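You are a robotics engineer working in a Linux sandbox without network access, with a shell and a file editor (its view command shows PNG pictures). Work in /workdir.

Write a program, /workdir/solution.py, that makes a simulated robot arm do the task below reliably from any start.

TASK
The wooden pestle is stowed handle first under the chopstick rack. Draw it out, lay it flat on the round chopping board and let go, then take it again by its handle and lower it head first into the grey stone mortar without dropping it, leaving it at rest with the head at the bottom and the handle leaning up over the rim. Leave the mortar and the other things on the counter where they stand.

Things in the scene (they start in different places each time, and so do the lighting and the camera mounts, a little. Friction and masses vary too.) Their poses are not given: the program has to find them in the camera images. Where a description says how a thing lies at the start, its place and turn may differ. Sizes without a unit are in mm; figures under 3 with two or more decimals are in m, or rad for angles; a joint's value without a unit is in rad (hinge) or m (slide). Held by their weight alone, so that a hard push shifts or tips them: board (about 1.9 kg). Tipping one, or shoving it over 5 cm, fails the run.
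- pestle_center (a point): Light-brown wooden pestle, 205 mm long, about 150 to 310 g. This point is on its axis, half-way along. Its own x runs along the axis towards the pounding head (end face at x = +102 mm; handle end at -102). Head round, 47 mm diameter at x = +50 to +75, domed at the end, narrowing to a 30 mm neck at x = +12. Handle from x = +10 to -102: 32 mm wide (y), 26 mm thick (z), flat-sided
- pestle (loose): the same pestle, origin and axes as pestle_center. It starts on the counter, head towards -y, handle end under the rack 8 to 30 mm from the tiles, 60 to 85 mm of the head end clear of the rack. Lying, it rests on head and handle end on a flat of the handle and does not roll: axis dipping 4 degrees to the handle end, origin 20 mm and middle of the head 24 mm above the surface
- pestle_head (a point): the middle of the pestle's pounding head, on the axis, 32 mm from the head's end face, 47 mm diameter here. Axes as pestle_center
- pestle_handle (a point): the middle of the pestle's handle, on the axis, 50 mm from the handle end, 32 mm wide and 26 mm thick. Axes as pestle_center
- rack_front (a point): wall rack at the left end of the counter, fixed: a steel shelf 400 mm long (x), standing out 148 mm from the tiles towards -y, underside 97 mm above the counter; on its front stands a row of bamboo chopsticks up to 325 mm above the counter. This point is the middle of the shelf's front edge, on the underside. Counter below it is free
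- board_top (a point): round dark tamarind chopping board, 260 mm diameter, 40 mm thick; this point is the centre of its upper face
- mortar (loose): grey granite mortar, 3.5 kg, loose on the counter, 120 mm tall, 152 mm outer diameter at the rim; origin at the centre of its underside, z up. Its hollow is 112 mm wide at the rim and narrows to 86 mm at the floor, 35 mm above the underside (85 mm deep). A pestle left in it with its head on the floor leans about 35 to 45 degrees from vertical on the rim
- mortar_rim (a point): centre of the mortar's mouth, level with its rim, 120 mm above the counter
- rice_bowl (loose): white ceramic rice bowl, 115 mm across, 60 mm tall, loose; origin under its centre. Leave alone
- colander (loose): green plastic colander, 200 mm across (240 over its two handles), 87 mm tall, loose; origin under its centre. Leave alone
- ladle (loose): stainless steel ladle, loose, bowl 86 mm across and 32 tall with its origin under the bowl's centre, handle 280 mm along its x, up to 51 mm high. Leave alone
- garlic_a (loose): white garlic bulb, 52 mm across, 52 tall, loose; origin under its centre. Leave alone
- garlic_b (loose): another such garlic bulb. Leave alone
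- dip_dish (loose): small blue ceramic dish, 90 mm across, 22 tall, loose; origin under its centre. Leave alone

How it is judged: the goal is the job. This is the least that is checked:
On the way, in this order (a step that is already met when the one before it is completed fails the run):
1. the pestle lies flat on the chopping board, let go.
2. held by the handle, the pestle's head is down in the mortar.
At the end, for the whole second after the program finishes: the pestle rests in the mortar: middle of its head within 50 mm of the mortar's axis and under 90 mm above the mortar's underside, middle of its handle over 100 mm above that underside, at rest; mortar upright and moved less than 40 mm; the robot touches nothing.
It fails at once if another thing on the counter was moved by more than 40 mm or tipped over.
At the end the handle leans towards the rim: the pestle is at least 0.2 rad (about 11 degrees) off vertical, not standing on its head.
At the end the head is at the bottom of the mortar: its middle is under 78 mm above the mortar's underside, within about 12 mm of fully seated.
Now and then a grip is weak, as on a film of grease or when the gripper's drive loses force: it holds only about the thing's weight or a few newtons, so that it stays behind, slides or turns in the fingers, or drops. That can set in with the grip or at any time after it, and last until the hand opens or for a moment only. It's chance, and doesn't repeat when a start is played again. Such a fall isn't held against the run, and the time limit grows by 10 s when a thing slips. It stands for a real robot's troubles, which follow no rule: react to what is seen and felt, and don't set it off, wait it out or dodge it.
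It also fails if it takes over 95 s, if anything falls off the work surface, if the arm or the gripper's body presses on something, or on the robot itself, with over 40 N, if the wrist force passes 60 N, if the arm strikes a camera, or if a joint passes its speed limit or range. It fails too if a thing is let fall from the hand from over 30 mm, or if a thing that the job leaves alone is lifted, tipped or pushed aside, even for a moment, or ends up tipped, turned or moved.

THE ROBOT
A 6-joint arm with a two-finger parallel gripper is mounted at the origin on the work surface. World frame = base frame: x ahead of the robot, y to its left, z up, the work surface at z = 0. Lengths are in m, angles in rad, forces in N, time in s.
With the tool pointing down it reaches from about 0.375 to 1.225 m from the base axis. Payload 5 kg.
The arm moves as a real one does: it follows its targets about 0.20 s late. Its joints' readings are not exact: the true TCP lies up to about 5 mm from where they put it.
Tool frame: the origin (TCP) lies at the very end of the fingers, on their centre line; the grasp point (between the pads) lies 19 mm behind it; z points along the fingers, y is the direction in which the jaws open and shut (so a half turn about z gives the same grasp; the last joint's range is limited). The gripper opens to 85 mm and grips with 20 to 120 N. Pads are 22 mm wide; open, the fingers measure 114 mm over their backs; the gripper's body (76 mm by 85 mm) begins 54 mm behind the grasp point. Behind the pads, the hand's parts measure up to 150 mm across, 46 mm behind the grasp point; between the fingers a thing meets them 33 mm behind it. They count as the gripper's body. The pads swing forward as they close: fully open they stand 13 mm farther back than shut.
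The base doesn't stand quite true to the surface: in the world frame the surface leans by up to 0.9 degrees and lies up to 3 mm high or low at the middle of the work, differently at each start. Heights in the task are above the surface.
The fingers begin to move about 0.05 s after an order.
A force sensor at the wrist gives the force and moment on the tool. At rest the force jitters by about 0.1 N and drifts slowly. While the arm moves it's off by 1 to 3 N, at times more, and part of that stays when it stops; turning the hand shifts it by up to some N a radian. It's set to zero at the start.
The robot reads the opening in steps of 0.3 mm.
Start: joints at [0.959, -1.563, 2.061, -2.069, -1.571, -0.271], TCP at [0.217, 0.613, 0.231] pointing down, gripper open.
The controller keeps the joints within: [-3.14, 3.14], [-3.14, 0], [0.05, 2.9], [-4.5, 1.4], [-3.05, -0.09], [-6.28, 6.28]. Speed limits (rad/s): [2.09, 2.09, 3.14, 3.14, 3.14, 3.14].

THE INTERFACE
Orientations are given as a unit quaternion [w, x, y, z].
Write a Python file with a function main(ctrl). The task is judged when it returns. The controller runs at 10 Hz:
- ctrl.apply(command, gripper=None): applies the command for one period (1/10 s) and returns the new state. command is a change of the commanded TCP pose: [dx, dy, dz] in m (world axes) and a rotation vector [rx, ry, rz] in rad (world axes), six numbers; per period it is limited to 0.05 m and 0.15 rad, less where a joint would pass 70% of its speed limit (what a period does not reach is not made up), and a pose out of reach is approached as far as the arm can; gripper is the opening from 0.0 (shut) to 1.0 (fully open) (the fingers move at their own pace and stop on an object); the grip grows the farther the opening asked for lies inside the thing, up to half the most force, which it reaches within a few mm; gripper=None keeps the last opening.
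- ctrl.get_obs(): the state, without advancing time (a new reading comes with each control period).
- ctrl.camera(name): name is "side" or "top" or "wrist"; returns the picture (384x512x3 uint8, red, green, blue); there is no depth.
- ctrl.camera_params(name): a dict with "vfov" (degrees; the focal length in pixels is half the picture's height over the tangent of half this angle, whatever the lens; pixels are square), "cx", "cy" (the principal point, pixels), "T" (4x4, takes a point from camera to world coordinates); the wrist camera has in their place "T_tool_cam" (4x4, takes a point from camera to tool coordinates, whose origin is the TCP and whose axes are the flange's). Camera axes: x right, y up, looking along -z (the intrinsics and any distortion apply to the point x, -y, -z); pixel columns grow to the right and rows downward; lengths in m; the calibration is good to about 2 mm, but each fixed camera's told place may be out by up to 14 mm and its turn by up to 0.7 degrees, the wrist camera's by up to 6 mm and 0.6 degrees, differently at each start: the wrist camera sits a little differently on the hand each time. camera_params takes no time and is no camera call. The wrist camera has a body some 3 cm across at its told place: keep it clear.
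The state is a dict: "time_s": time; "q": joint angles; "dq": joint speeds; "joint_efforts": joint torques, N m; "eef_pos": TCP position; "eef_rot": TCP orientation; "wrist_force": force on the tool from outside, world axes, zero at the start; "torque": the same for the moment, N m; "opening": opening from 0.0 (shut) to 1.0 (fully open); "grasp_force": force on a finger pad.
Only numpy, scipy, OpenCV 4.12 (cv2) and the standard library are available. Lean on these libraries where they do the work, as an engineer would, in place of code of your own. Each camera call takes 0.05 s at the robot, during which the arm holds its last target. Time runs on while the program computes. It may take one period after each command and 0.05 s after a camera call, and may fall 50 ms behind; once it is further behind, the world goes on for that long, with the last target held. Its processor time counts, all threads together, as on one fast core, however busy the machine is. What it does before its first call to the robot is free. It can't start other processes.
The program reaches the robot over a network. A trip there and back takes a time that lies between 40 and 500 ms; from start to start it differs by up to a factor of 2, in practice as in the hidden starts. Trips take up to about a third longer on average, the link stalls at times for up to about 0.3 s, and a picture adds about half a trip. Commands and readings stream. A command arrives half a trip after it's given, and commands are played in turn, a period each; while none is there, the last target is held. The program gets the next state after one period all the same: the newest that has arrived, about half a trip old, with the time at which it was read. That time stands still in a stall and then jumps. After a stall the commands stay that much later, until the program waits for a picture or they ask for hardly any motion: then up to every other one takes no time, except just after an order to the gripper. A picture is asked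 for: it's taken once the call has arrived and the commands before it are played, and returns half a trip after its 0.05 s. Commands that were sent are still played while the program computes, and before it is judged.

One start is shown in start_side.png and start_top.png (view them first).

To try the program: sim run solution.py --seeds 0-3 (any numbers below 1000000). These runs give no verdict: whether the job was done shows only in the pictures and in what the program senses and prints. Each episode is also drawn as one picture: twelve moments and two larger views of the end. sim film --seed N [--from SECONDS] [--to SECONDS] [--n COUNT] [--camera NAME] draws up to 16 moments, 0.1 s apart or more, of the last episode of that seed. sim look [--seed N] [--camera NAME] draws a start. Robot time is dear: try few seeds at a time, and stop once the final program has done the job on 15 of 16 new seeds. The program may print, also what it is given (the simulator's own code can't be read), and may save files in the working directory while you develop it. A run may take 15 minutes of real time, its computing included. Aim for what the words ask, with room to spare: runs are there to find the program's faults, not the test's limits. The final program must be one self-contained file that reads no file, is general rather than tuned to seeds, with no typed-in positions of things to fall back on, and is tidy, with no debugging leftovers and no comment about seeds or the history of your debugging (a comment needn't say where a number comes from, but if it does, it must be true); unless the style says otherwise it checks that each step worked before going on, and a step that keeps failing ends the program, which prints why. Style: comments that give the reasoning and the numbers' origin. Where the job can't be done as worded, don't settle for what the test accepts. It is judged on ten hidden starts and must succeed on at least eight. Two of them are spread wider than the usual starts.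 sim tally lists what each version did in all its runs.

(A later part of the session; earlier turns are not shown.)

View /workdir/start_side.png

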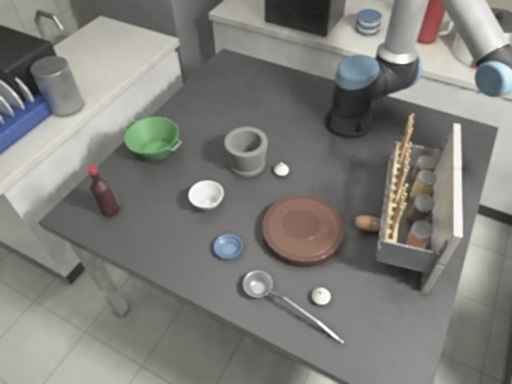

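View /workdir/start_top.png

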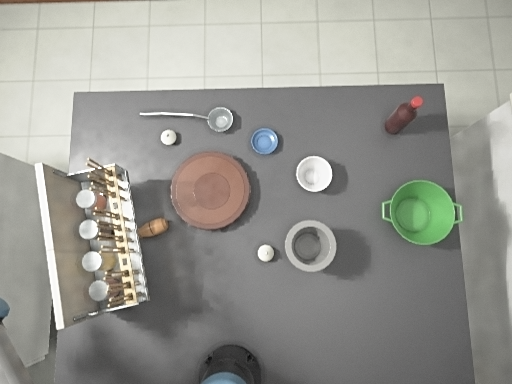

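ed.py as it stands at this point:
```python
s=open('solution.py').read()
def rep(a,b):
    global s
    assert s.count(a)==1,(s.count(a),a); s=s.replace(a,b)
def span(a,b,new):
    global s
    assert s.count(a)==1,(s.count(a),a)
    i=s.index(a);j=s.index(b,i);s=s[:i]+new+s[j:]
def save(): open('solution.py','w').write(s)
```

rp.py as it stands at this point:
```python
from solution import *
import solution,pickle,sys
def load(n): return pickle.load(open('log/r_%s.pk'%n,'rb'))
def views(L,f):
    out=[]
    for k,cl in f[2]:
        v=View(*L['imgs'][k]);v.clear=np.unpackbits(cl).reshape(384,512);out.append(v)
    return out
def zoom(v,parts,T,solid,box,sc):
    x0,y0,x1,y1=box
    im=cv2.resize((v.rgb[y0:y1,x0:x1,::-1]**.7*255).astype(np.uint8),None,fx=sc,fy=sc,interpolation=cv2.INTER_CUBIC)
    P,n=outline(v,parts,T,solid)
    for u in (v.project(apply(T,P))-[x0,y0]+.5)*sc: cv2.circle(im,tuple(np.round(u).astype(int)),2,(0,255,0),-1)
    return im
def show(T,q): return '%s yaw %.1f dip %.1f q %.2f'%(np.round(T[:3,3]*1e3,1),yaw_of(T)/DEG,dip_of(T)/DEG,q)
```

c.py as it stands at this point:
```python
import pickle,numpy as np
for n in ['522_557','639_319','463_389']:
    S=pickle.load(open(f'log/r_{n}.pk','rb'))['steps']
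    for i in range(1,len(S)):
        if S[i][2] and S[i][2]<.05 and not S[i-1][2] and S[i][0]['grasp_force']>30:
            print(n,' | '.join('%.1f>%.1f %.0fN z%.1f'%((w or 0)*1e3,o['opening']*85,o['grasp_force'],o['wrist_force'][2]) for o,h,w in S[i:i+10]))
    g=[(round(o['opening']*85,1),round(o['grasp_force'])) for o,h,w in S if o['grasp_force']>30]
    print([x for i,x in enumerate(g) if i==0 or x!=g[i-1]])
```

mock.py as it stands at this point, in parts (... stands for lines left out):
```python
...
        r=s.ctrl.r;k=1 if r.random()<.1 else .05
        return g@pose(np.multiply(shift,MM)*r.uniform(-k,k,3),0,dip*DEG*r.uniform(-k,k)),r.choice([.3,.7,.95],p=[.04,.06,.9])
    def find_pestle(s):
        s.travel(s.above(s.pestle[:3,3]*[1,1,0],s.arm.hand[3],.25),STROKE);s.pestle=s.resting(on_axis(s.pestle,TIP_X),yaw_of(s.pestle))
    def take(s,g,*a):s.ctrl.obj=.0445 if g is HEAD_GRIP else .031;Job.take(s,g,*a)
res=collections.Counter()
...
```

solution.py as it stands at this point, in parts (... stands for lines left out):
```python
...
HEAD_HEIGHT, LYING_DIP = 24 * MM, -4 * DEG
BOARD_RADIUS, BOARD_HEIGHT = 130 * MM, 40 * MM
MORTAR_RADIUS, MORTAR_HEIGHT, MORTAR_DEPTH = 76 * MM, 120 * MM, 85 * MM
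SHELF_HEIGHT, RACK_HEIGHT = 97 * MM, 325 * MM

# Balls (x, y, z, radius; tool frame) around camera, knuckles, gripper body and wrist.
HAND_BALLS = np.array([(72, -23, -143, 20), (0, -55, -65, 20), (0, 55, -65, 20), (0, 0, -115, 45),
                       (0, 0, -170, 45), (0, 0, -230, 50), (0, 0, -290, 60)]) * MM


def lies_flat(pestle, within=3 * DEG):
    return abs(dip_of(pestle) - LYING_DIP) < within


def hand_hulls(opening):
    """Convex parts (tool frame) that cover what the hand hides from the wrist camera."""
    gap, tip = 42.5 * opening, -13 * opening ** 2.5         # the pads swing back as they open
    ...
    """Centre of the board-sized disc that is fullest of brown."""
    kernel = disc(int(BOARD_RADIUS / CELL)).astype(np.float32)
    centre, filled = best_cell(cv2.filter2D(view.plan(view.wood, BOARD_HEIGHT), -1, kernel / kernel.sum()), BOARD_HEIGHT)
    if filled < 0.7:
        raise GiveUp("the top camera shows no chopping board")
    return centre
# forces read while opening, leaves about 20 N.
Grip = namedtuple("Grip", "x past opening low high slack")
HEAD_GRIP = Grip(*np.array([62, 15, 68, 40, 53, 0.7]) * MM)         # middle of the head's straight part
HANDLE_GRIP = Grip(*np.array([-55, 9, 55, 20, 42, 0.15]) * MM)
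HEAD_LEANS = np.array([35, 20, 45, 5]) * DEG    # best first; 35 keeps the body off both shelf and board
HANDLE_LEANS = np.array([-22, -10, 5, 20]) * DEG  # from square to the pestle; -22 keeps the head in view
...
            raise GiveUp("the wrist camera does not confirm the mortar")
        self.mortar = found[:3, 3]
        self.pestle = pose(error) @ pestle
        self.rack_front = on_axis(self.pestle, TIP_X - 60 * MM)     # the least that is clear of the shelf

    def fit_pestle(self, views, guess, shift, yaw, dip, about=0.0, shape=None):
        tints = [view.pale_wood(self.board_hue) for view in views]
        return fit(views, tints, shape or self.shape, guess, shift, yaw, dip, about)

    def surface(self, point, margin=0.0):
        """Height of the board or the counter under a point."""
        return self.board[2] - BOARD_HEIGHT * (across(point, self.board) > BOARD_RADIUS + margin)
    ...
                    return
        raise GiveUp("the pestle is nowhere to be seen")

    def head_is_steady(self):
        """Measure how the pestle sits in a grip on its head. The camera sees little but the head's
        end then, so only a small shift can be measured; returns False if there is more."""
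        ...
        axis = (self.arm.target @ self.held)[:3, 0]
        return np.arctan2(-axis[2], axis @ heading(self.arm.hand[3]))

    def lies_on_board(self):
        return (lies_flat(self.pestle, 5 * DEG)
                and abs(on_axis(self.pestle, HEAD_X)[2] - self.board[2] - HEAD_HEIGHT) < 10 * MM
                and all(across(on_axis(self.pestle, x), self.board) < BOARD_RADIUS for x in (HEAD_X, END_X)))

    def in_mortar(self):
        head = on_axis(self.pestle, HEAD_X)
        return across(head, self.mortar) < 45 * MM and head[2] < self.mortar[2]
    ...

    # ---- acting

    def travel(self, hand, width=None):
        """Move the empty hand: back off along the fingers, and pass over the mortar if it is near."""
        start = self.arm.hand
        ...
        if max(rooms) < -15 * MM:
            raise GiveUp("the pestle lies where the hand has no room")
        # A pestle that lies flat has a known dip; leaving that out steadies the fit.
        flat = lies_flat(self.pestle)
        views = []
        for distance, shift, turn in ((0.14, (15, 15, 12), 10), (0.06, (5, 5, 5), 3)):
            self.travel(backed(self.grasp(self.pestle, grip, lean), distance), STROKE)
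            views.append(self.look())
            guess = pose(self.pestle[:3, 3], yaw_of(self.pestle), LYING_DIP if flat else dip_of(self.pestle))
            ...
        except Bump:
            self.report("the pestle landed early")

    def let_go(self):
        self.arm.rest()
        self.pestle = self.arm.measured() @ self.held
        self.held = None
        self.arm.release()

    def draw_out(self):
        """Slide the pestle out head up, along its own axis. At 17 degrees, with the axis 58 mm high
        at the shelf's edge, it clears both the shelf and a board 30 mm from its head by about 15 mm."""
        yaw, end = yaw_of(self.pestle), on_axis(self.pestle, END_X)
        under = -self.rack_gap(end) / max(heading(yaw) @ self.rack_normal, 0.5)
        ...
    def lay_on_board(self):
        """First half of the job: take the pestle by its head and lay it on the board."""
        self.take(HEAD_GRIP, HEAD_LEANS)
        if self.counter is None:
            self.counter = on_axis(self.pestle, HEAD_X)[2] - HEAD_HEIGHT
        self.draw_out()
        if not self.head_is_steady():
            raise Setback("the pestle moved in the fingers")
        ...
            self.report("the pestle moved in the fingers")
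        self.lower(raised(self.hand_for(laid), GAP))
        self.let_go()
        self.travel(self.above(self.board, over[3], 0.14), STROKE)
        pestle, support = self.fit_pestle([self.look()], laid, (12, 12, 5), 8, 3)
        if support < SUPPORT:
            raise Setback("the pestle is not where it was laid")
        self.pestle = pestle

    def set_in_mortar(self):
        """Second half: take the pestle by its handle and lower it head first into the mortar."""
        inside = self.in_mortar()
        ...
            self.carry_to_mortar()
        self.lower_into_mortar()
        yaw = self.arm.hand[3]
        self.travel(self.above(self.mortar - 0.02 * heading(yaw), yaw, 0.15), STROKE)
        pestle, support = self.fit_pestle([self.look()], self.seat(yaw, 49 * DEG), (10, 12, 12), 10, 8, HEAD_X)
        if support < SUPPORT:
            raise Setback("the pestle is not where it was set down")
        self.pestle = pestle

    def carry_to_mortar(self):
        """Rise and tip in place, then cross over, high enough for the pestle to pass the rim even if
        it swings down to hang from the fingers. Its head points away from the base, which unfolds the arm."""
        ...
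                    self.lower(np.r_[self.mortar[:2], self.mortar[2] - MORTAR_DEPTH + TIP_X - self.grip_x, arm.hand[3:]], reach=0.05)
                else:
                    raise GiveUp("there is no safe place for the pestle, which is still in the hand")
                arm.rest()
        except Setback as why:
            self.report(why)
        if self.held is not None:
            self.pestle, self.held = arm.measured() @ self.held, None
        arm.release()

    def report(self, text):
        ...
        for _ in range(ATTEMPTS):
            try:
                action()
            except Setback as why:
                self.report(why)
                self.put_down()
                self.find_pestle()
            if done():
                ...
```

```bash
cd /workdir; python3 - <<'E'
from ed import *
span("    def surface(self","    def head_is_steady",'''    def on_one_level(self, pestle):
        """Whether the pestle is wholly on the board or wholly off it, and so must lie flat."""
        beyond = np.array([across(on_axis(pestle, x), self.board) for x in np.linspace(END_X, TIP_X, 5)]) - BOARD_RADIUS
        return abs(dip_of(pestle) - LYING_DIP) < 5 * DEG and (beyond.max() < -10 * MM or beyond.min() > 15 * MM)

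    def ways_to_rest(self, tip, yaw):
        """Poses in which a pestle could rest whose head ends at tip (x, y)."""
        if across(tip, self.mortar) < 0.06:
            return [self.seat(yaw, 49 * DEG), self.seat(yaw, 68 * DEG)]
        head, end = (np.r_[tip, 0] - (TIP_X - x) * heading(yaw) for x in (HEAD_X, END_X))

        def levels(point):
            """Near the board's edge an end may be on either level."""
            return {self.board[2] - BOARD_HEIGHT * (across(point, self.board) > BOARD_RADIUS + margin) for margin in (-0.015, 0.035)}

        return [pestle_at(head + (under_head + HEAD_HEIGHT) * UP, HEAD_X, yaw, LYING_DIP - (under_head - under_end) / (HEAD_X - END_X))
                for under_head in levels(head) for under_end in levels(end)]

    def find_pestle(self):
        """Search from above, near where the pestle was last, for however it lies now."""
        spot = np.r_[on_axis(self.pestle, 0.02)[:2], 0]
        spot *= max(0.42 / np.linalg.norm(spot), 1)                         # within reach
        spot += max(0.17 - self.rack_gap(spot), 0) * self.rack_normal       # and clear of the chopsticks
        for height in (0.25, 0.4):
            self.travel(self.above(spot, self.arm.hand[3], height))
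            view = self.look()
            pale = view.plan(view.pale_wood(self.board_hue) * view.clear, 0.05) > 0.6
            pale &= (GRID - self.rack_front[:2]) @ self.rack_normal[:2] > -0.03
            guesses = []
            for blob in sorted(blobs(pale), key=np.sum)[-2:]:
                a, b = long_axis(blob)
                guesses += self.ways_to_rest(a, bearing(a - b)) + self.ways_to_rest(b, bearing(b - a))
            # One view says little about the dip, so it is left free only where the pestle need not lie flat.
            fits = [self.fit_pestle([view], guess, (20, 15, 12), 10, 1 if self.on_one_level(guess) else 10, HEAD_X) for guess in guesses]
            if fits:
                guess = max(fits, key=lambda f: f[1])[0]
                fits = [(*self.fit_pestle([view], guess, (8, 5, 5), 4, 1, shape=shape), shape) for shape in (PESTLE, PESTLE_ON_EDGE)]
                pestle, support, shape = max(fits, key=lambda f: f[1])
                if support > SUPPORT:
                    self.pestle, self.shape = pose(pestle[:3, 3], yaw_of(pestle), dip_of(pestle)), shape
                    return
        raise GiveUp("the pestle is nowhere to be seen")

    def confirm(self, expected, shift, yaw, dip, about=0.0):
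        """Measure where the pestle came to rest; search for it if that is not about where expected."""
        pestle, support = self.fit_pestle([self.look()], expected, shift, yaw, dip, about)
        if support > 0.75:
            self.pestle = pestle
        else:
            self.find_pestle()

''')
span("def lies_flat","def hand_hulls","")
span("    def lies_on_board","    def in_mortar",'''    def lies_on_board(self):
        centre = self.pestle[:3, 3]         # 20 mm above what it lies on
        return self.on_one_level(self.pestle) and across(centre, self.board) < 60 * MM and abs(centre[2] - self.board[2] - 20 * MM) < 10 * MM

''')
rep("flat = lies_flat(self.pestle)","flat = self.on_one_level(self.pestle)")
span("    def travel(self","    def take(",'''    def travel(self, hand):
        """Move the empty hand, opening it; over the mortar, and a pestle standing in it, if they are near the way."""
        start, legs = self.arm.hand, [(hand, FAST)]
        safe = self.mortar[2] + (0.11 if self.in_mortar() else 0.04)
        line = np.linspace(start[:3], hand[:3], 20)
        if np.any((across(line, self.mortar) < 0.17) & (line[:, 2] < safe)):
            legs[:0] = [(raised(end, max(safe - end[2], 0)), FAST) for end in (start, hand)]
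        self.arm.move(*legs, width=STROKE)

''')
rep("lean), distance), STROKE)","lean), distance))")
span("    def let_go(self):","    def draw_out",'''    def let_go(self):
        """Open the hand and back it off along the fingers."""
        self.arm.rest()
        if self.held is not None:
            self.pestle, self.held = self.arm.measured() @ self.held, None
        self.arm.release()
        self.arm.move((backed(self.arm.hand, 0.06), CARRY))

''')
span("        self.travel(self.above(self.board, over[3]","    def set_in_mortar",'''        self.travel(self.above(self.board, over[3], 0.14))
        self.confirm(laid, (12, 12, 5), 8, 3)

''')
span("        self.travel(self.above(self.mortar - 0.02","    def carry_to_mortar",'''        self.travel(self.above(self.mortar - 0.02 * heading(yaw), yaw, 0.15))
        self.confirm(self.seat(yaw, 49 * DEG), (10, 12, 12), 10, 8, HEAD_X)

''')
rep('''                arm.rest()
        except Setback as why:
            self.report(why)
        if self.held is not None:
            self.pestle, self.held = arm.measured() @ self.held, None
        arm.release()
''','''        except Setback as why:
            self.report(why)
        self.let_go()
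''')
rep('''        if self.counter is None:
            self.counter = on_axis(self.pestle, HEAD_X)[2] - HEAD_HEIGHT
''','''        if self.counter is None:    # first grip: the pestle as it was stowed tells where counter and shelf are
            self.counter = on_axis(self.pestle, HEAD_X)[2] - HEAD_HEIGHT
            self.rack_front = on_axis(self.pestle, SHELF_X)
''')
rep("on_axis(self.pestle, TIP_X - 60 * MM)     # the least that is clear of the shelf","on_axis(self.pestle, SHELF_X)")
rep("SHELF_HEIGHT, RACK_HEIGHT = 97 * MM, 325 * MM\n","SHELF_HEIGHT, RACK_HEIGHT = 97 * MM, 325 * MM\nSHELF_X = TIP_X - 60 * MM       # the farthest that the shelf reaches along the stowed pestle\n")
rep("[-55, 9, 55, 20","[-55, 9, 50, 20")
rep("if filled < 0.7:","if filled < 0.5:")
save()
m=open('mock.py').read()
m=m.replace(".25),STROKE);s.pestle=s.resting(on_axis(s.pestle,TIP_X),yaw_of(s.pestle))",".25));s.pestle=s.ways_to_rest(on_axis(s.pestle,TIP_X)[:2],yaw_of(s.pestle))[0]")
open('mock.py','w').write(m)
E
python3 mock.py; sed -n '385,2000p' solution.py > /tmp/v.txt; head -c 29000 /tmp/v.txt
```

```bash
cd /workdir; tail -c +29001 /tmp/v.txt; cat > c.py <<'E'
# replay find_pestle and take's fits offline on every recorded search picture
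from rp import *
import glob
for f in sorted(glob.glob('log/r_*.pk')):
    L=pickle.load(open(f,'rb'));F=L['fits'];J=L.get('job');done=set()
    for i,x in enumerate(F):
        if x[1]!='find_pestle' or x[0] in done: continue
        done.add(x[0]);j=Job.__new__(Job);j.board,j.mortar,j.rack_front,j.rack_normal,j.board_hue,j.shape=J['board'],J['mortar'],J['front'],J['normal'],J['hue'],PESTLE
        j.pestle=x[5];j.travel=lambda h:0;j.look=lambda:views(L,x)[0];j.arm=type('A',(),{'hand':np.zeros(5)})
        j.find_pestle();print(f,x[0],show(j.pestle,0),j.shape is PESTLE,j.on_one_level(j.pestle))
        T=[y for y in F[i:] if y[1]=='take'][:2]
        for y,(sh,tu) in zip(T,(((15,15,12),10),((5,5,5),3))):
            flat=j.on_one_level(j.pestle);g=pose(j.pestle[:3,3],yaw_of(j.pestle),LYING_DIP if flat else dip_of(j.pestle))
            j.pestle,q=j.fit_pestle(views(L,y),g,sh,tu,1 if flat else tu,y[8][3]);print('      ',show(j.pestle,q))
E
python3 c.py
```

```text
Counter({'ok': 278, "GiveUp('after 4 attempts the pestle is not flat on the board')": 14, "GiveUp('there is no safe place for the pestle, which is still in the hand')": 6, "GiveUp('the pestle lies where the hand has no room')": 2})

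class Arm:
    """Streams smooth paths and watches the wrist force and the grip on the way."""

    def __init__(self, ctrl):
        self.ctrl = ctrl
        self.state = ctrl.get_obs()
        self.target = self.measured()
        self.hand = np.r_[self.target[:3, 3], yaw_of(self.target), dip_of(self.target)]
        self.gripped = None     # opening at which the pestle was gripped
        self.watching = False   # whether a fall in the pads' force would be news

    def measured(self):
        T = pose(self.state["eef_pos"])
        T[:3, :3] = Rotation.from_quat(self.state["eef_rot"], scalar_first=True).as_matrix()
        return T

    def width(self):
        return self.state["opening"] * STROKE

    def step(self, hand, width=None):
        T = hand_matrix(hand)
        turn = Rotation.from_matrix(T[:3, :3] @ self.target[:3, :3].T).as_rotvec()
        self.state = self.ctrl.apply(np.r_[T[:3, 3] - self.target[:3, 3], turn], None if width is None else width / STROKE)
        self.hand, self.target = hand, T

    def wait(self, periods, width=None):
        for _ in range(periods):
            self.step(self.hand, width)

    def firm(self):
        return self.state["grasp_force"] > FIRM

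    def lost(self):
        return self.gripped is not None and self.width() < self.gripped - 8 * MM

    def move(self, *legs, width=None, bump=BUMP):
        """Follow legs of (hand pose, speed) without stopping between them."""
        path, times = [self.hand], [0.0]
        for hand, (speed, turn_rate) in legs:
            hand = np.array(hand, float)
            # Turn the short way, unless that leaves the yaws for which the last joint has range.
            hand[3] = path[-1][3] + (hand[3] - path[-1][3] + np.pi) % (2 * np.pi) - np.pi
            hand[3] += 2 * np.pi * (int(hand[3] < -1.5 * np.pi) - int(hand[3] > np.pi))
            change = hand - path[-1]
            turn = np.hypot(change[3], 1.5 * change[4])         # leaning swings the whole arm
            times.append(times[-1] + max(np.linalg.norm(change[:3]) / speed, turn / turn_rate, 1e-3))
            path.append(hand)
        # A mean over three periods eases the start, the corners and the stop.
        ticks = np.arange(-PERIOD, times[-1] + 3 * PERIOD, PERIOD)
        samples = np.column_stack([np.convolve(np.interp(ticks, times, column), np.ones(3) / 3, "valid") for column in np.transpose(path)])
        limit, trail = np.linalg.norm(self.state["wrist_force"]) + bump, [self.hand]
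        for hand in samples:
            self.step(hand, width)
            trail.append(hand)
            if np.linalg.norm(self.state["wrist_force"]) > limit:
                for hand in trail[-2:-7:-1]:        # the reading is about half a second behind the commands
                    self.step(hand)
                raise Bump("the hand or the pestle bumped into something")
            self.check_grip()

    def check_grip(self):
        if self.lost():
            raise Setback("the pestle slipped out of the fingers")
        if self.watching and not self.firm():
            self.watching = False
            raise WeakGrip("the grip went weak")

    def arrived(self):
        miss = np.linalg.inv(self.target) @ self.measured()
        return np.linalg.norm(miss[:3, 3]) < 0.7 * MM and Rotation.from_matrix(miss[:3, :3]).magnitude() < 0.2 * DEG

    def rest(self):
        """Wait for the arm to stand still. Returns whether that is at its target."""
        still = 0
        for _ in range(30):
            if self.arrived() or still == 6:
                break
            seen = self.state["time_s"]
            self.wait(1)
            if self.state["time_s"] > seen:         # in a stall the same reading repeats
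                still = still + 1 if np.abs(self.state["dq"]).max() < 0.01 else 0
        return self.arrived()

    def settle(self):
        """Bring the arm to its target in free space. What the controller's speed limit cut from a
        command is not made up by itself, so if the arm stands elsewhere, send the rest."""
        for _ in range(3):
            if self.rest():
                return
            goal, self.target = self.hand, self.measured()
            yaw = goal[3] + (yaw_of(self.target) - goal[3] + np.pi) % (2 * np.pi) - np.pi
            self.hand = np.r_[self.target[:3, 3], yaw, dip_of(self.target)]
            self.move((goal, NEAR))
        raise GiveUp("the arm does not reach its target")

    def picture(self):
        """A wrist picture taken at rest."""
        self.wait(3)            # the arm runs 0.2 s behind; the picture itself waits for the link
        image = self.ctrl.camera("wrist")
        self.state = self.ctrl.get_obs()
        if not self.arrived():
            self.settle()
            image = self.ctrl.camera("wrist")
            self.state = self.ctrl.get_obs()
        return image

    def grip(self, low, high):
        """Close the fingers and check that they stop firmly on something between low and high wide."""
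        before = np.inf
        for _ in range(15):
            self.wait(1, 0.0)
            if self.width() < low or (self.firm() and abs(self.width() - before) < 0.5 * MM):
                break
            before = self.width()
        if not low < self.width() < high or not self.firm():
            raise Setback("no firm grip: %.0f mm wide, %.0f N" % (self.width() / MM, self.state["grasp_force"]))
        self.gripped, self.watching = self.width(), True

    def loosen(self, slack):
        """Bring the pads' force down to about 16 N: enough to hold, too little to jam. Ask for slack
        more than the opening at full force, then correct at the 45 N/mm measured on the handle."""
        self.watching = False
        width = min(self.width(), self.gripped) + slack
        for _ in range(3):
            self.wait(5, width)
            excess = self.state["grasp_force"] - 16
            if excess < 8:
                return
            width += min(excess, 25) / 45 * MM

    def release(self):
        """Ease the grip, so that the pestle sinks the last millimetres between the pads, then open."""
        start, self.gripped, self.watching = self.width(), None, False
        for change in (0, 0.5, 1, 2, 4):
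            self.wait(1, max(start + change * MM, 0))
        wide = min(max(start + 22 * MM, 55 * MM), STROKE)
        for _ in range(20):
            self.wait(1, wide)
            if self.width() > wide - 8 * MM:
                return
        raise GiveUp("the gripper does not open")


# --------------------------------------------------------------------- job

# A grip: x, where the fingers' centre line crosses the pestle's axis; past, how far the TCP goes
# beyond the axis (the lowest pad corner then stays about 5 mm up); the opening to come with; the
# openings between which the grip is on the right part; and the slack that, going by the pad
# forces read while opening, leaves about 20 N.
Grip = namedtuple("Grip", "x past opening low high slack")
HEAD_GRIP = Grip(*np.array([62, 15, 68, 40, 53, 0.7]) * MM)         # middle of the head's straight part
HANDLE_GRIP = Grip(*np.array([-55, 9, 50, 20, 42, 0.15]) * MM)
HEAD_LEANS = np.array([35, 20, 45, 5]) * DEG    # best first; 35 keeps the body off both shelf and board
HANDLE_LEANS = np.array([-22, -10, 5, 20]) * DEG  # from square to the pestle; -22 keeps the head in view
SEAT_DIP = 53 * DEG             # a little steeper than it rests, which keeps the head 9 mm off the wall
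GAP = 1.5 * MM                  # left under the pestle at release: about the error of the fits
SUPPORT = 0.55                  # least support for a fit to be believed


class Job:
    def __init__(self, ctrl):
        self.ctrl = ctrl
        self.arm = Arm(ctrl)
        self.lens = ctrl.camera_params("wrist")
        self.mount = np.array(self.lens["T_tool_cam"])
        self.shape = PESTLE
        self.board = self.mortar = self.board_hue = None        # centres of the top face and the rim
        self.rack_front = self.rack_normal = None
        self.counter = None     # height of the counter at the rack
        self.pestle = None      # latest pose in the world
        self.held = None        # pose in the tool frame while it is gripped
        self.grip = None
        self.grip_x = None      # where along its axis it is gripped
        self.taken_at = None    # hand pose at which it was gripped
        self.seated_by_hand = False

    # ---- seeing

    def view(self, image, tool, opening):
        view = View(image, self.lens, tool @ self.mount)
        view.hide([apply(tool, hull) for hull in hand_hulls(opening)])
        return view

    def look(self):
        return self.view(self.arm.picture(), self.arm.measured(), self.arm.state["opening"])

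    @staticmethod
    def above(point, yaw, height):
        """Upright hand pose that has point in the free upper half of the wrist picture."""
        return np.r_[point - 0.04 * heading(yaw) + height * UP, yaw, 0]

    def survey(self):
        """Find everything from the top, then measure mortar and board with the wrist camera."""
        arm, params = self.arm, self.ctrl.camera_params("top")
        top = View(self.ctrl.camera("top"), params, np.array(params["T"]))
        board, mortar = spot_board(top), spot_mortar(top)
        pestle, self.rack_normal = spot_stowed_pestle(top, board)
        yaw = yaw_of(pestle)

        # The hand starts behind the rack: straight up, and over it with 95 mm to spare.
        high = RACK_HEIGHT + 95 * MM
        arm.move((raised(arm.hand, high + 0.02 - arm.hand[2]), FAST),
                 (np.r_[board[:2], high, (arm.hand[3] + yaw) / 2, 0], FAST),
                 (self.above(mortar, yaw, 0.1), FAST))
        mortar_shot = arm.picture(), arm.measured(), arm.state["opening"]

        # Low over the board the grey pads stand out against brown. Where they appear tells how
        # the camera sits on the hand, which is otherwise uncertain by 6 mm.
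        low = np.r_[apply(pose(board, yaw), [0.03, 0.02, 0.05]), yaw, 0]
        arm.move((raised(low, 0.08), FAST), (low, CARRY))
        image = arm.picture()
        view = View(image, self.lens, self.mount)
        pads, support = fit([view], [1 - view.wood], OPEN_PADS, pose(), (7, 7, 6), yaw=0.4)
        if support > 0.45:      # the finger links hide part of the outline
            self.mount = np.linalg.inv(pads) @ self.mount
        else:
            print("The finger pads were not recognised: using the wrist camera's told place.")

        view = self.view(image, arm.measured(), 1.0)
        found, support = fit([view], [view.wood], BOARD, pose(board), (30, 30, 12))
        if support < SUPPORT:
            raise GiveUp("the wrist camera does not confirm the board")
        self.board = found[:3, 3]
        self.board_hue = view.board_hue(self.board + 0.03 * heading(yaw))

        # The top camera is out by much the same everywhere: correct its finds by its error on the board.
        error = self.board - board
        found, support = fit([self.view(*mortar_shot)], [None], MORTAR_RIM, pose(mortar + error), (18, 18, 12), solid=False)
        if support < SUPPORT:
            raise GiveUp("the wrist camera does not confirm the mortar")
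        self.mortar = found[:3, 3]
        self.pestle = pose(error) @ pestle
        self.rack_front = on_axis(self.pestle, SHELF_X)

    def fit_pestle(self, views, guess, shift, yaw, dip, about=0.0, shape=None):
        tints = [view.pale_wood(self.board_hue) for view in views]
        return fit(views, tints, shape or self.shape, guess, shift, yaw, dip, about)

    def on_one_level(self, pestle):
        """Whether the pestle is wholly on the board or wholly off it, and so must lie flat."""
        beyond = np.array([across(on_axis(pestle, x), self.board) for x in np.linspace(END_X, TIP_X, 5)]) - BOARD_RADIUS
        return abs(dip_of(pestle) - LYING_DIP) < 5 * DEG and (beyond.max() < -10 * MM or beyond.min() > 15 * MM)

    def ways_to_rest(self, tip, yaw):
        """Poses in which a pestle could rest whose head ends at tip (x, y)."""
        if across(tip, self.mortar) < 0.06:
            return [self.seat(yaw, 49 * DEG), self.seat(yaw, 68 * DEG)]
        head, end = (np.r_[tip, 0] - (TIP_X - x) * heading(yaw) for x in (HEAD_X, END_X))

        def levels(point):
            """Near the board's edge an end may be on either level."""
            return {self.board[2] - BOARD_HEIGHT * (across(point, self.board) > BOARD_RADIUS + margin) for margin in (-0.015, 0.035)}

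        return [pestle_at(head + (under_head + HEAD_HEIGHT) * UP, HEAD_X, yaw, LYING_DIP - (under_head - under_end) / (HEAD_X - END_X))
                for under_head in levels(head) for under_end in levels(end)]

    def find_pestle(self):
        """Search from above, near where the pestle was last, for however it lies now."""
        spot = np.r_[on_axis(self.pestle, 0.02)[:2], 0]
        spot *= max(0.42 / np.linalg.norm(spot), 1)                         # within reach
        spot += max(0.17 - self.rack_gap(spot), 0) * self.rack_normal       # and clear of the chopsticks
        for height in (0.25, 0.4):
            self.travel(self.above(spot, self.arm.hand[3], height))
            view = self.look()
            pale = view.plan(view.pale_wood(self.board_hue) * view.clear, 0.05) > 0.6
            pale &= (GRID - self.rack_front[:2]) @ self.rack_normal[:2] > -0.03
            guesses = []
            for blob in sorted(blobs(pale), key=np.sum)[-2:]:
                a, b = long_axis(blob)
                guesses += self.ways_to_rest(a, bearing(a - b)) + self.ways_to_rest(b, bearing(b - a))
            # One view says little about the dip, so it is left free only where the pestle need not lie flat.
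            fits = [self.fit_pestle([view], guess, (20, 15, 12), 10, 1 if self.on_one_level(guess) else 10, HEAD_X) for guess in guesses]
            if fits:
                guess = max(fits, key=lambda f: f[1])[0]
                fits = [(*self.fit_pestle([view], guess, (8, 5, 5), 4, 1, shape=shape), shape) for shape in (PESTLE, PESTLE_ON_EDGE)]
                pestle, support, shape = max(fits, key=lambda f: f[1])
                if support > SUPPORT:
                    self.pestle, self.shape = pose(pestle[:3, 3], yaw_of(pestle), dip_of(pestle)), shape
                    return
        raise GiveUp("the pestle is nowhere to be seen")

    def confirm(self, expected, shift, yaw, dip, about=0.0):
        """Measure where the pestle came to rest; search for it if that is not about where expected."""
        pestle, support = self.fit_pestle([self.look()], expected, shift, yaw, dip, about)
        if support > 0.75:
            self.pestle = pestle
        else:
            self.find_pestle()

    def head_is_steady(self):
        """Measure how the pestle sits in a grip on its head. The camera sees little but the head's
        end then, so only a small shift can be measured; returns False if there is more."""
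        view, tool = self.look(), self.arm.measured()
        self.arm.check_grip()
        expected = tool @ self.held
        pestle, support = self.fit_pestle([view], expected, (6, 1, 7), 0, 10, self.grip_x)
        change = np.linalg.inv(expected) @ pestle
        slid = np.linalg.norm(on_axis(change, self.grip_x) - [self.grip_x, 0, 0])
        if support < 0.45 or abs(dip_of(change)) > 10 * DEG or slid > 8 * MM:
            return False
        self.held = np.linalg.inv(tool) @ pestle
        return True

    def measure_hold(self):
        """Measure how the pestle sits in a grip on its handle. Returns how far its head or
        the gripped place has moved since the last measurement, whichever is more."""
        view, tool = self.look(), self.arm.measured()
        if self.arm.lost():
            raise Setback("the pestle slipped out of the fingers")
        expected = tool @ self.held
        best = self.fit_pestle([view], expected, (6, 1.5, 6), 0, 5, self.grip_x)
        if best[1] < 0.8:
            # In a weak grip the head sinks, at most until it hangs, and the pestle may slide after it.
            for turn in np.arange(0, 95 * DEG - self.held_dip(), 10 * DEG)[:6]:
                guess = expected @ pose([self.grip_x, 0, 0], dip=turn) @ pose([12 * MM - self.grip_x, 0, 0])
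                best = max(best, self.fit_pestle([view], guess, (25, 1.5, 10), 0, 7, self.grip_x), key=lambda f: f[1])
            best = max(best, self.fit_pestle([view], best[0], (6, 1.5, 6), 0, 5, self.grip_x), key=lambda f: f[1])
        pestle, support = best
        if support < SUPPORT:
            raise Setback("the pestle is not where it should be in the fingers")
        moved = max(np.linalg.norm(on_axis(pestle, x) - on_axis(expected, x)) for x in (self.grip_x, HEAD_X))
        self.pestle, self.held = pestle, np.linalg.inv(tool) @ pestle
        self.grip_x = apply(np.linalg.inv(self.held), [0, 0, -self.grip.past])[0]
        return moved

    def held_dip(self):
        """The held pestle's dip; unlike dip_of it runs on past the vertical."""
        axis = (self.arm.target @ self.held)[:3, 0]
        return np.arctan2(-axis[2], axis @ heading(self.arm.hand[3]))

    def lies_on_board(self):
        centre = self.pestle[:3, 3]         # 20 mm above what it lies on
        return self.on_one_level(self.pestle) and across(centre, self.board) < 60 * MM and abs(centre[2] - self.board[2] - 20 * MM) < 10 * MM

    def in_mortar(self):
        head = on_axis(self.pestle, HEAD_X)
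        return across(head, self.mortar) < 45 * MM and head[2] < self.mortar[2]

    def rests_in_mortar(self):
        depth = self.mortar[2] - on_axis(self.pestle, HEAD_X)[2]        # 53 mm when seated
        return self.in_mortar() and depth > 38 * MM and 30 * DEG < dip_of(self.pestle) < 75 * DEG

    # ---- planning

    def rack_gap(self, points):
        """How far points lie in front of the rack."""
        return (points - self.rack_front) @ self.rack_normal

    def room(self, hand):
        """Least clearance of the hand from rack, mortar and board, and of the wrist from the
        0.28 m circle round the base inside which the arm is folded too tightly."""
        centres, radii = apply(hand_matrix(hand), HAND_BALLS[:, :3]), HAND_BALLS[:, 3]
        z = centres[:, 2]
        gaps = [(self.rack_gap(centres), np.maximum(SHELF_HEIGHT - z, z - RACK_HEIGHT)),
                (across(centres, self.mortar) - MORTAR_RADIUS, z - self.mortar[2]),
                (across(centres, self.board) - BOARD_RADIUS, z - self.board[2])]
        clear = min((np.linalg.norm(np.maximum(gap, 0), axis=0) - radii).min() for gap in gaps)
        return min(clear, np.linalg.norm(centres[-1, :2]) - 0.28)

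    @staticmethod
    def grasp(pestle, grip, lean):
        return backed(np.r_[on_axis(pestle, grip.x), yaw_of(pestle), lean], -grip.past)

    def hand_for(self, pestle):
        """The hand pose that puts the held pestle at a pose."""
        T = pestle @ np.linalg.inv(self.held)
        return np.r_[T[:3, 3], yaw_of(T), dip_of(T)]

    def laid(self, yaw):
        return pestle_at(self.board + HEAD_X * heading(yaw) + HEAD_HEIGHT * UP, HEAD_X, yaw, LYING_DIP)

    def laying_yaw(self):
        """The turn on the board that leaves room for both grips, with least turning from the present one."""
        def merit(yaw):
            pestle = self.laid(yaw)
            second = self.grasp(pestle, HANDLE_GRIP, LYING_DIP + HANDLE_LEANS[0])
            room = min(self.room(hand) for hand in (self.hand_for(pestle), second, backed(second, 0.1)))
            return min(room, 30 * MM) - 5 * MM * abs(yaw - self.arm.hand[3])
        return max(self.arm.hand[3] + np.arange(-120, 121, 10) * DEG, key=merit)

    def seat(self, yaw, dip, gap=0.0):
        """Pose in the mortar with the head gap above the floor and the handle 5 mm off the rim,
        or as near the rim as the wall lets it be. Let go there, the pestle hardly moves."""
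        # The rim's inner edge is 56 mm from the axis and 52 mm above the seated head's middle;
        # the shaft is 15 mm in radius there.
        offset = max((20 + 52 * np.cos(dip)) / np.sin(dip) - 56, -14) * MM
        pestle = pestle_at(self.mortar + offset * heading(yaw), HEAD_X, yaw, dip)
        lowest = apply(pestle, PESTLE[0])[:, 2].min()
        return pose((self.mortar[2] - MORTAR_DEPTH + gap - lowest) * UP) @ pestle

    # ---- acting

    def travel(self, hand):
        """Move the empty hand, opening it; over the mortar, and a pestle standing in it, if they are near the way."""
        start, legs = self.arm.hand, [(hand, FAST)]
        safe = self.mortar[2] + (0.11 if self.in_mortar() else 0.04)
        line = np.linspace(start[:3], hand[:3], 20)
        if np.any((across(line, self.mortar) < 0.17) & (line[:, 2] < safe)):
            legs[:0] = [(raised(end, max(safe - end[2], 0)), FAST) for end in (start, hand)]
        self.arm.move(*legs, width=STROKE)

    def take(self, grip, leans):
        """Close in on the pestle along the fingers, measuring it from two distances, and grip it."""
        rooms = [self.room(self.grasp(self.pestle, grip, lean)) for lean in leans]
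        lean = leans[np.argmax(np.minimum(rooms, 0))]
        if max(rooms) < -15 * MM:
            raise GiveUp("the pestle lies where the hand has no room")
        # A pestle that lies flat has a known dip; leaving that out steadies the fit.
        flat = self.on_one_level(self.pestle)
        views = []
        for distance, shift, turn in ((0.14, (15, 15, 12), 10), (0.06, (5, 5, 5), 3)):
            self.travel(backed(self.grasp(self.pestle, grip, lean), distance))
            views.append(self.look())
            guess = pose(self.pestle[:3, 3], yaw_of(self.pestle), LYING_DIP if flat else dip_of(self.pestle))
            pestle, support = self.fit_pestle(views, guess, shift, turn, 1 if flat else turn, grip.x)
            if support < SUPPORT:
                raise Setback("the pestle is not where it was expected")
            self.pestle = pestle
        hand = self.grasp(self.pestle, grip, lean)
        if across(hand, self.board) < BOARD_RADIUS:     # its height is the better known: keep the pads' corners off it
            hand[2] = max(hand[2], self.board[2] + 2.5 * MM + 10 * MM * abs(np.sin(lean)))
        self.arm.move((backed(hand, 0.045), NEAR), (backed(hand, 0.008), NEAR), (hand, (0.03, 0.2)), width=grip.opening)
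        self.grip, self.grip_x, self.taken_at = grip, grip.x, hand
        self.arm.grip(grip.low, grip.high)
        # Closing centres the pestle between the pads and squares it to them.
        self.held = np.linalg.inv(hand_matrix(hand)) @ pestle_at(on_axis(self.pestle, grip.x), grip.x, hand[3], dip_of(self.pestle))

    def lower(self, hand, reach=18 * MM):
        """Go down to the hand pose at which the pestle all but rests on what is under it.

        It lands early if it has slid in the fingers, which can happen unnoticed and by up to
        16 mm before the pads lose it. In a full grip that presses with 35 N for each further mm.
        So the last stretch (reach) is done with a loosened grip, in which it slides back."""
        arm = self.arm
        arm.watching = False
        if arm.hand[2] > hand[2] + reach + 3 * MM:
            arm.move((raised(hand, reach), NEAR), bump=2 * BUMP)
        arm.loosen(self.grip.slack)
        try:
            arm.move((hand, CREEP))
        except Bump:
            self.report("the pestle landed early")

    def let_go(self):
        """Open the hand and back it off along the fingers."""
        self.arm.rest()
        if self.held is not None:
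            self.pestle, self.held = self.arm.measured() @ self.held, None
        self.arm.release()
        self.arm.move((backed(self.arm.hand, 0.06), CARRY))

    def draw_out(self):
        """Slide the pestle out head up, along its own axis. At 17 degrees, with the axis 58 mm high
        at the shelf's edge, it clears both the shelf and a board 30 mm from its head by about 15 mm."""
        yaw, end = yaw_of(self.pestle), on_axis(self.pestle, END_X)
        under = -self.rack_gap(end) / max(heading(yaw) @ self.rack_normal, 0.5)
        if under < -20 * MM:
            lifted = pose((self.board[2] + 0.045 - min(end[2], on_axis(self.pestle, HEAD_X)[2] - 0.01)) * UP) @ self.pestle
            self.arm.move((self.hand_for(lifted), NEAR))
            return
        edge = end + under * heading(yaw)
        edge[2] = self.counter + 58 * MM
        # Tipping brings the hand's body nearer the rack, so deep under it, pull while tipping.
        pull = np.clip(under - 0.115, 0, 0.025)
        tipped, out = (self.hand_for(pestle_at(edge, END_X + left, yaw, -17 * DEG)) for left in (under - pull, min(-20 * MM, under)))
        self.arm.move((tipped, (0.06, 0.3)), (out, (0.12, 0.5)))

    def lay_on_board(self):
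        """First half of the job: take the pestle by its head and lay it on the board."""
        self.take(HEAD_GRIP, HEAD_LEANS)
        if self.counter is None:    # first grip: the pestle as it was stowed tells where counter and shelf are
            self.counter = on_axis(self.pestle, HEAD_X)[2] - HEAD_HEIGHT
            self.rack_front = on_axis(self.pestle, SHELF_X)
        self.draw_out()
        if not self.head_is_steady():
            raise Setback("the pestle moved in the fingers")
        # 55 mm over the board the pestle passes above the garlic even if its handle sags, and the
        # camera above the mortar. Should the grip weaken now, the board is the place to go anyway.
        laid = self.laid(self.laying_yaw())
        over = raised(self.hand_for(laid), 0.055)
        start = self.arm.hand
        level = np.r_[start[:2] + 0.15 * (over - start)[:2], max(over[2], start[2]), start[3], over[4]]
        try:
            self.arm.move((level, CARRY), (over, CARRY))
        except WeakGrip as why:
            self.report(why)
            self.arm.move((over, CARRY))
        self.arm.watching = False
        if not self.head_is_steady():
            self.report("the pestle moved in the fingers")
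        self.lower(raised(self.hand_for(laid), GAP))
        self.let_go()
        self.travel(self.above(self.board, over[3], 0.14))
        self.confirm(laid, (12, 12, 5), 8, 3)

    def set_in_mortar(self):
        """Second half: take the pestle by its handle and lower it head first into the mortar."""
        inside = self.in_mortar()
        self.take(HANDLE_GRIP, min(dip_of(self.pestle), 50 * DEG) + HANDLE_LEANS)
        self.arm.move((raised(self.arm.hand, 0.025), NEAR))
        if self.measure_hold() > 12 * MM:
            raise Setback("the pestle did not come up with the hand")
        if not inside:
            self.carry_to_mortar()
        self.lower_into_mortar()
        yaw = self.arm.hand[3]
        self.travel(self.above(self.mortar - 0.02 * heading(yaw), yaw, 0.15))
        self.confirm(self.seat(yaw, 49 * DEG), (10, 12, 12), 10, 8, HEAD_X)

    def carry_to_mortar(self):
        """Rise and tip in place, then cross over, high enough for the pestle to pass the rim even if
        it swings down to hang from the fingers. Its head points away from the base, which unfolds the arm."""
        arm = self.arm
        over = self.hand_for(self.seat(bearing(self.mortar), SEAT_DIP))
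        over[2] = self.mortar[2] + TIP_X - self.grip_x + 10 * MM
        start = arm.hand
        try:
            arm.move((raised(start, 0.06), CARRY), (np.r_[start[:2], over[2], start[3], (start[4] + over[4]) / 2], CARRY), (over, CARRY))
        except (WeakGrip, Bump) as why:
            # It may hang from the very end of its handle by now. The mortar is still the place to go.
            self.report(why)
            over[2] = self.mortar[2] + TIP_X - END_X + 5 * MM
            arm.watching = False
            arm.move((np.r_[arm.hand[:2], over[2], arm.hand[3:]], (0.12, 0.5)), (over, (0.12, 0.6)))
        self.measure_hold()

    def lower_into_mortar(self):
        """Lower the pestle straight down, check how it sits in the fingers just short of the floor, and seat it."""
        arm, yaw = self.arm, self.arm.hand[3]
        arm.watching = False        # from here on, going ahead is the best answer to a weak grip

        def seated(may_tilt):
            # One that has swung down is tilted back once, if the grip is holding it now. Else it goes in as it hangs.
            dip = self.held_dip()
            if dip < SEAT_DIP + 6 * DEG or (may_tilt and dip < 78 * DEG and arm.firm()):
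                dip = SEAT_DIP
            return self.hand_for(self.seat(yaw, min(dip, 89 * DEG), GAP))

        for attempt in range(3):
            hand = raised(seated(attempt == 0), 18 * MM)
            try:
                arm.move((np.r_[hand[:2], max(arm.hand[2], hand[2]), hand[3:]], NEAR), (hand, (0.1, 0.5)))
            except Bump as why:
                self.report(why)
                self.measure_hold()
                continue
            if self.measure_hold() < 12 * MM:
                break
        self.lower(sea
```

```text
ted(False))
        self.seated_by_hand = True
        if self.held_dip() > 70 * DEG:
            # Too steep to be sure to lean: draw the hand back, so that the wall holds the head and
            # tips the pestle. The handle would meet the rim with the fingers over 60 mm off the axis.
            arm.move((np.r_[self.mortar[:2] - 57 * MM * heading(yaw)[:2], arm.hand[2:]], (0.04, 0.2)))
        self.let_go()

    def landing(self):
        """Hand pose at which a pestle held by its head can be put down: with the head well on the
        board or well off it, as from the edge it would fall 40 mm."""
        pestle = self.arm.target @ self.held
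        place = on_axis(pestle, self.grip_x)
        if self.rack_gap(on_axis(pestle, END_X)) < 0:
            way = -pestle[:3, 0]                        # under the shelf it can only go back
        else:
            way = heading(bearing(self.board - place))
        spot = next(p for p in place + np.arange(0, 0.2, 0.005)[:, None] * way
                    if not -30 * MM < across(p, self.board) - BOARD_RADIUS < 50 * MM)
        over = self.arm.hand + np.r_[spot - place, 0, 0]
        floor = self.board[2] if across(spot, self.board) < BOARD_RADIUS else self.counter
        return over, raised(over, min(floor + HEAD_HEIGHT + GAP - spot[2], 0))

    def put_down(self):
        """After a setback, free the hand without dropping the pestle: the next grip may be sound."""
        arm = self.arm
        arm.watching = False
        try:
            if arm.gripped is not None and not arm.lost():
                if self.grip is HEAD_GRIP:
                    over, down = self.landing()
                    arm.move((over, NEAR), bump=2 * BUMP)
                    self.lower(down)
                elif np.linalg.norm(arm.hand[:3] - self.taken_at[:3]) < 0.04:
                    self.lower(raised(self.taken_at, GAP))
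                elif across(on_axis(arm.target @ self.held, HEAD_X), self.mortar) < 2 * MORTAR_RADIUS:
                    # How it hangs is not known. Take it as hanging straight down from where it was
                    # gripped, and feel for the floor with a loosened grip once the head is inside.
                    self.lower(np.r_[self.mortar[:2], self.mortar[2] - MORTAR_DEPTH + TIP_X - self.grip_x, arm.hand[3:]], reach=0.05)
                else:
                    raise GiveUp("there is no safe place for the pestle, which is still in the hand")
        except Setback as why:
            self.report(why)
        self.let_go()

    def report(self, text):
        print("%.1f s: %s." % (self.arm.state["time_s"], text))

    def repeat(self, action, done, name):
        for _ in range(ATTEMPTS):
            try:
                action()
            except Setback as why:
                self.report(why)
                self.put_down()
                self.find_pestle()
            if done():
                self.report("the pestle is " + name)
                return
        raise GiveUp("after %d attempts the pestle is not %s" % (ATTEMPTS, name))

    def run(self):
        self.survey()
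        self.repeat(self.lay_on_board, self.lies_on_board, "flat on the board")
        self.repeat(self.set_in_mortar, lambda: self.seated_by_hand and self.rests_in_mortar(), "resting in the mortar")


def warm_up():
    """Touching fresh memory took seconds of the robot's time, so claim it before the clock
    starts. Freeing one large block first makes the allocator keep the rest for reuse."""
    cv2.setNumThreads(1)
    np.ones(31 * 2 ** 20, np.uint8)
    blocks = [np.ones(2 ** 20, np.uint8) for _ in range(100)]
    del blocks[:-1]
    return blocks


def main(ctrl):
    reserve = warm_up()
    try:
        Job(ctrl).run()
    except (GiveUp, Setback) as why:
        print("Stopped: %s." % why)
    del reserve
log/r_458_517.pk 19.7667 [555.5 338.2  30. ] yaw -108.2 dip -4.0 q 0.00 True True
       [555.6 336.8  30.2] yaw -108.3 dip -3.3 q 0.97
       [556.2 338.2  28.4] yaw -108.5 dip -3.0 q 0.94
log/r_458_517.pk 47.0083 [460.7 -41.2  65.9] yaw -107.5 dip -3.7 q 0.00 True True
       [462.1 -40.3  63.6] yaw -107.6 dip -3.6 q 0.99
       [461.8 -40.7  62.7] yaw -107.5 dip -3.9 q 0.98
log/r_463_388.pk 43.9833 [ 392.  -211.2  133.8] yaw -84.2 dip 50.3 q 0.00 True False
       [ 387.  -207.4  123.1] yaw -83.0 dip 49.2 q 0.84
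       [ 386.4 -207.2  118.5] yaw -82.7 dip 47.7 q 0.87
log/r_463_389.pk 35.775 [459.6  77.9  69.6] yaw -133.9 dip -2.1 q 0.00 True False
       [459.8  78.7  78.6] yaw -134.8 dip 7.3 q 0.94
       [459.6  78.1  79.2] yaw -135.0 dip 8.2 q 0.90
log/r_515_369.pk 36.9333 [517.7 -42.4  59.8] yaw -87.3 dip -2.8 q 0.00 True True
       [518.9 -41.6  59.3] yaw -87.1 dip -4.3 q 0.98
       [518.4 -41.9  58.9] yaw -87.0 dip -4.5 q 0.98
log/r_522_557.pk 37.3083 [522.7 -37.8  64.4] yaw -117.3 dip -4.4 q 0.00 True True
       [523.9 -36.6  64.3] yaw -117.7 dip -3.5 q 0.99
       [523.8 -37.1  63.5] yaw -117.7 dip -3.5 q 0.98
log/r_575_510.pk 28.4667 [580.4  52.8  59.8] yaw -35.2 dip -4.0 q 0.00 True True
       [582.8  52.3  59.5] yaw -35.2 dip -3.3 q 0.96
       [583.3  51.9  59.2] yaw -35.3 dip -2.5 q 0.95
log/r_576_510.pk 16.0083 [510.1 321.4  23. ] yaw -65.1 dip -4.0 q 0.00 True True
       [510.3 322.   22.5] yaw -65.5 dip -4.2 q 0.98
       [509.3 323.5  20.3] yaw -65.6 dip -4.0 q 0.98
log/r_576_510.pk 25.6167 [510.7 321.6  23.9] yaw -65.1 dip -4.0 q 0.00 True True
       [510.9 322.3  22.7] yaw -65.4 dip -4.2 q 1.00
       [509.8 324.   20.3] yaw -65.6 dip -4.1 q 0.99
log/r_576_510.pk 34.9333 [511.3 321.8  25. ] yaw -65.1 dip -4.1 q 0.00 True True
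       [511.1 323.7  22.3] yaw -65.6 dip -4.1 q 1.00
       [510.2 324.8  20. ] yaw -65.6 dip -4.1 q 0.99
log/r_576_510.pk 44.125 [511.8 322.6  24.7] yaw -65.3 dip -4.1 q 0.00 True True
log/r_577_511.pk 16.9167 [555.2 245.3  49. ] yaw -61.2 dip -17.8 q 0.00 True False
       [555.3 244.1  45.2] yaw -61.3 dip -17.3 q 0.90
       [554.6 244.9  44. ] yaw -61.3 dip -17.2 q 0.96
log/r_577_511.pk 22.425 [555.1 245.2  49. ] yaw -61.2 dip -17.8 q 0.00 True False
       [555.  244.5  44.9] yaw -61.2 dip -17.3 q 0.88
       [554.7 245.   44.1] yaw -61.3 dip -17.1 q 0.94
log/r_577_512.pk 16.275 [510.6 318.4  26.8] yaw -65.2 dip -4.1 q 0.00 True True
       [511.1 318.1  22.9] yaw -65.4 dip -4.4 q 1.00
       [510.  320.1  20.4] yaw -65.4 dip -4.1 q 0.98
log/r_577_512.pk 28.9417 [526.1 280.5  17.9] yaw -65.6 dip -17.0 q 0.00 True False
       [524.  285.   22.5] yaw -65.8 dip -4.2 q 0.87
       [523.  287.   20.6] yaw -65.7 dip -3.9 q 0.84
log/r_605_624.pk 29.0333 [608.8   5.5  64. ] yaw -65.7 dip -4.1 q 0.00 True True
       [609.7   6.4  64.4] yaw -65.6 dip -3.9 q 0.97
       [609.6   5.7  63.7] yaw -65.7 dip -3.6 q 0.98
log/r_639_319.pk 36.1833 [ 420.  -142.5   24.4] yaw -69.0 dip -3.8 q 0.00 False True
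       [ 420.5 -140.6   26.6] yaw -68.9 dip -3.6 q 0.98
       [ 420.6 -140.8   25.9] yaw -68.9 dip -3.3 q 0.97
log/r_639_319.pk 45.475 [ 419.8 -141.9   24.2] yaw -68.9 dip -3.8 q 0.00 False True
       [ 421.1 -140.    27.4] yaw -68.9 dip -3.5 q 0.99
       [ 421.2 -140.3   26. ] yaw -68.9 dip -3.2 q 0.97
```

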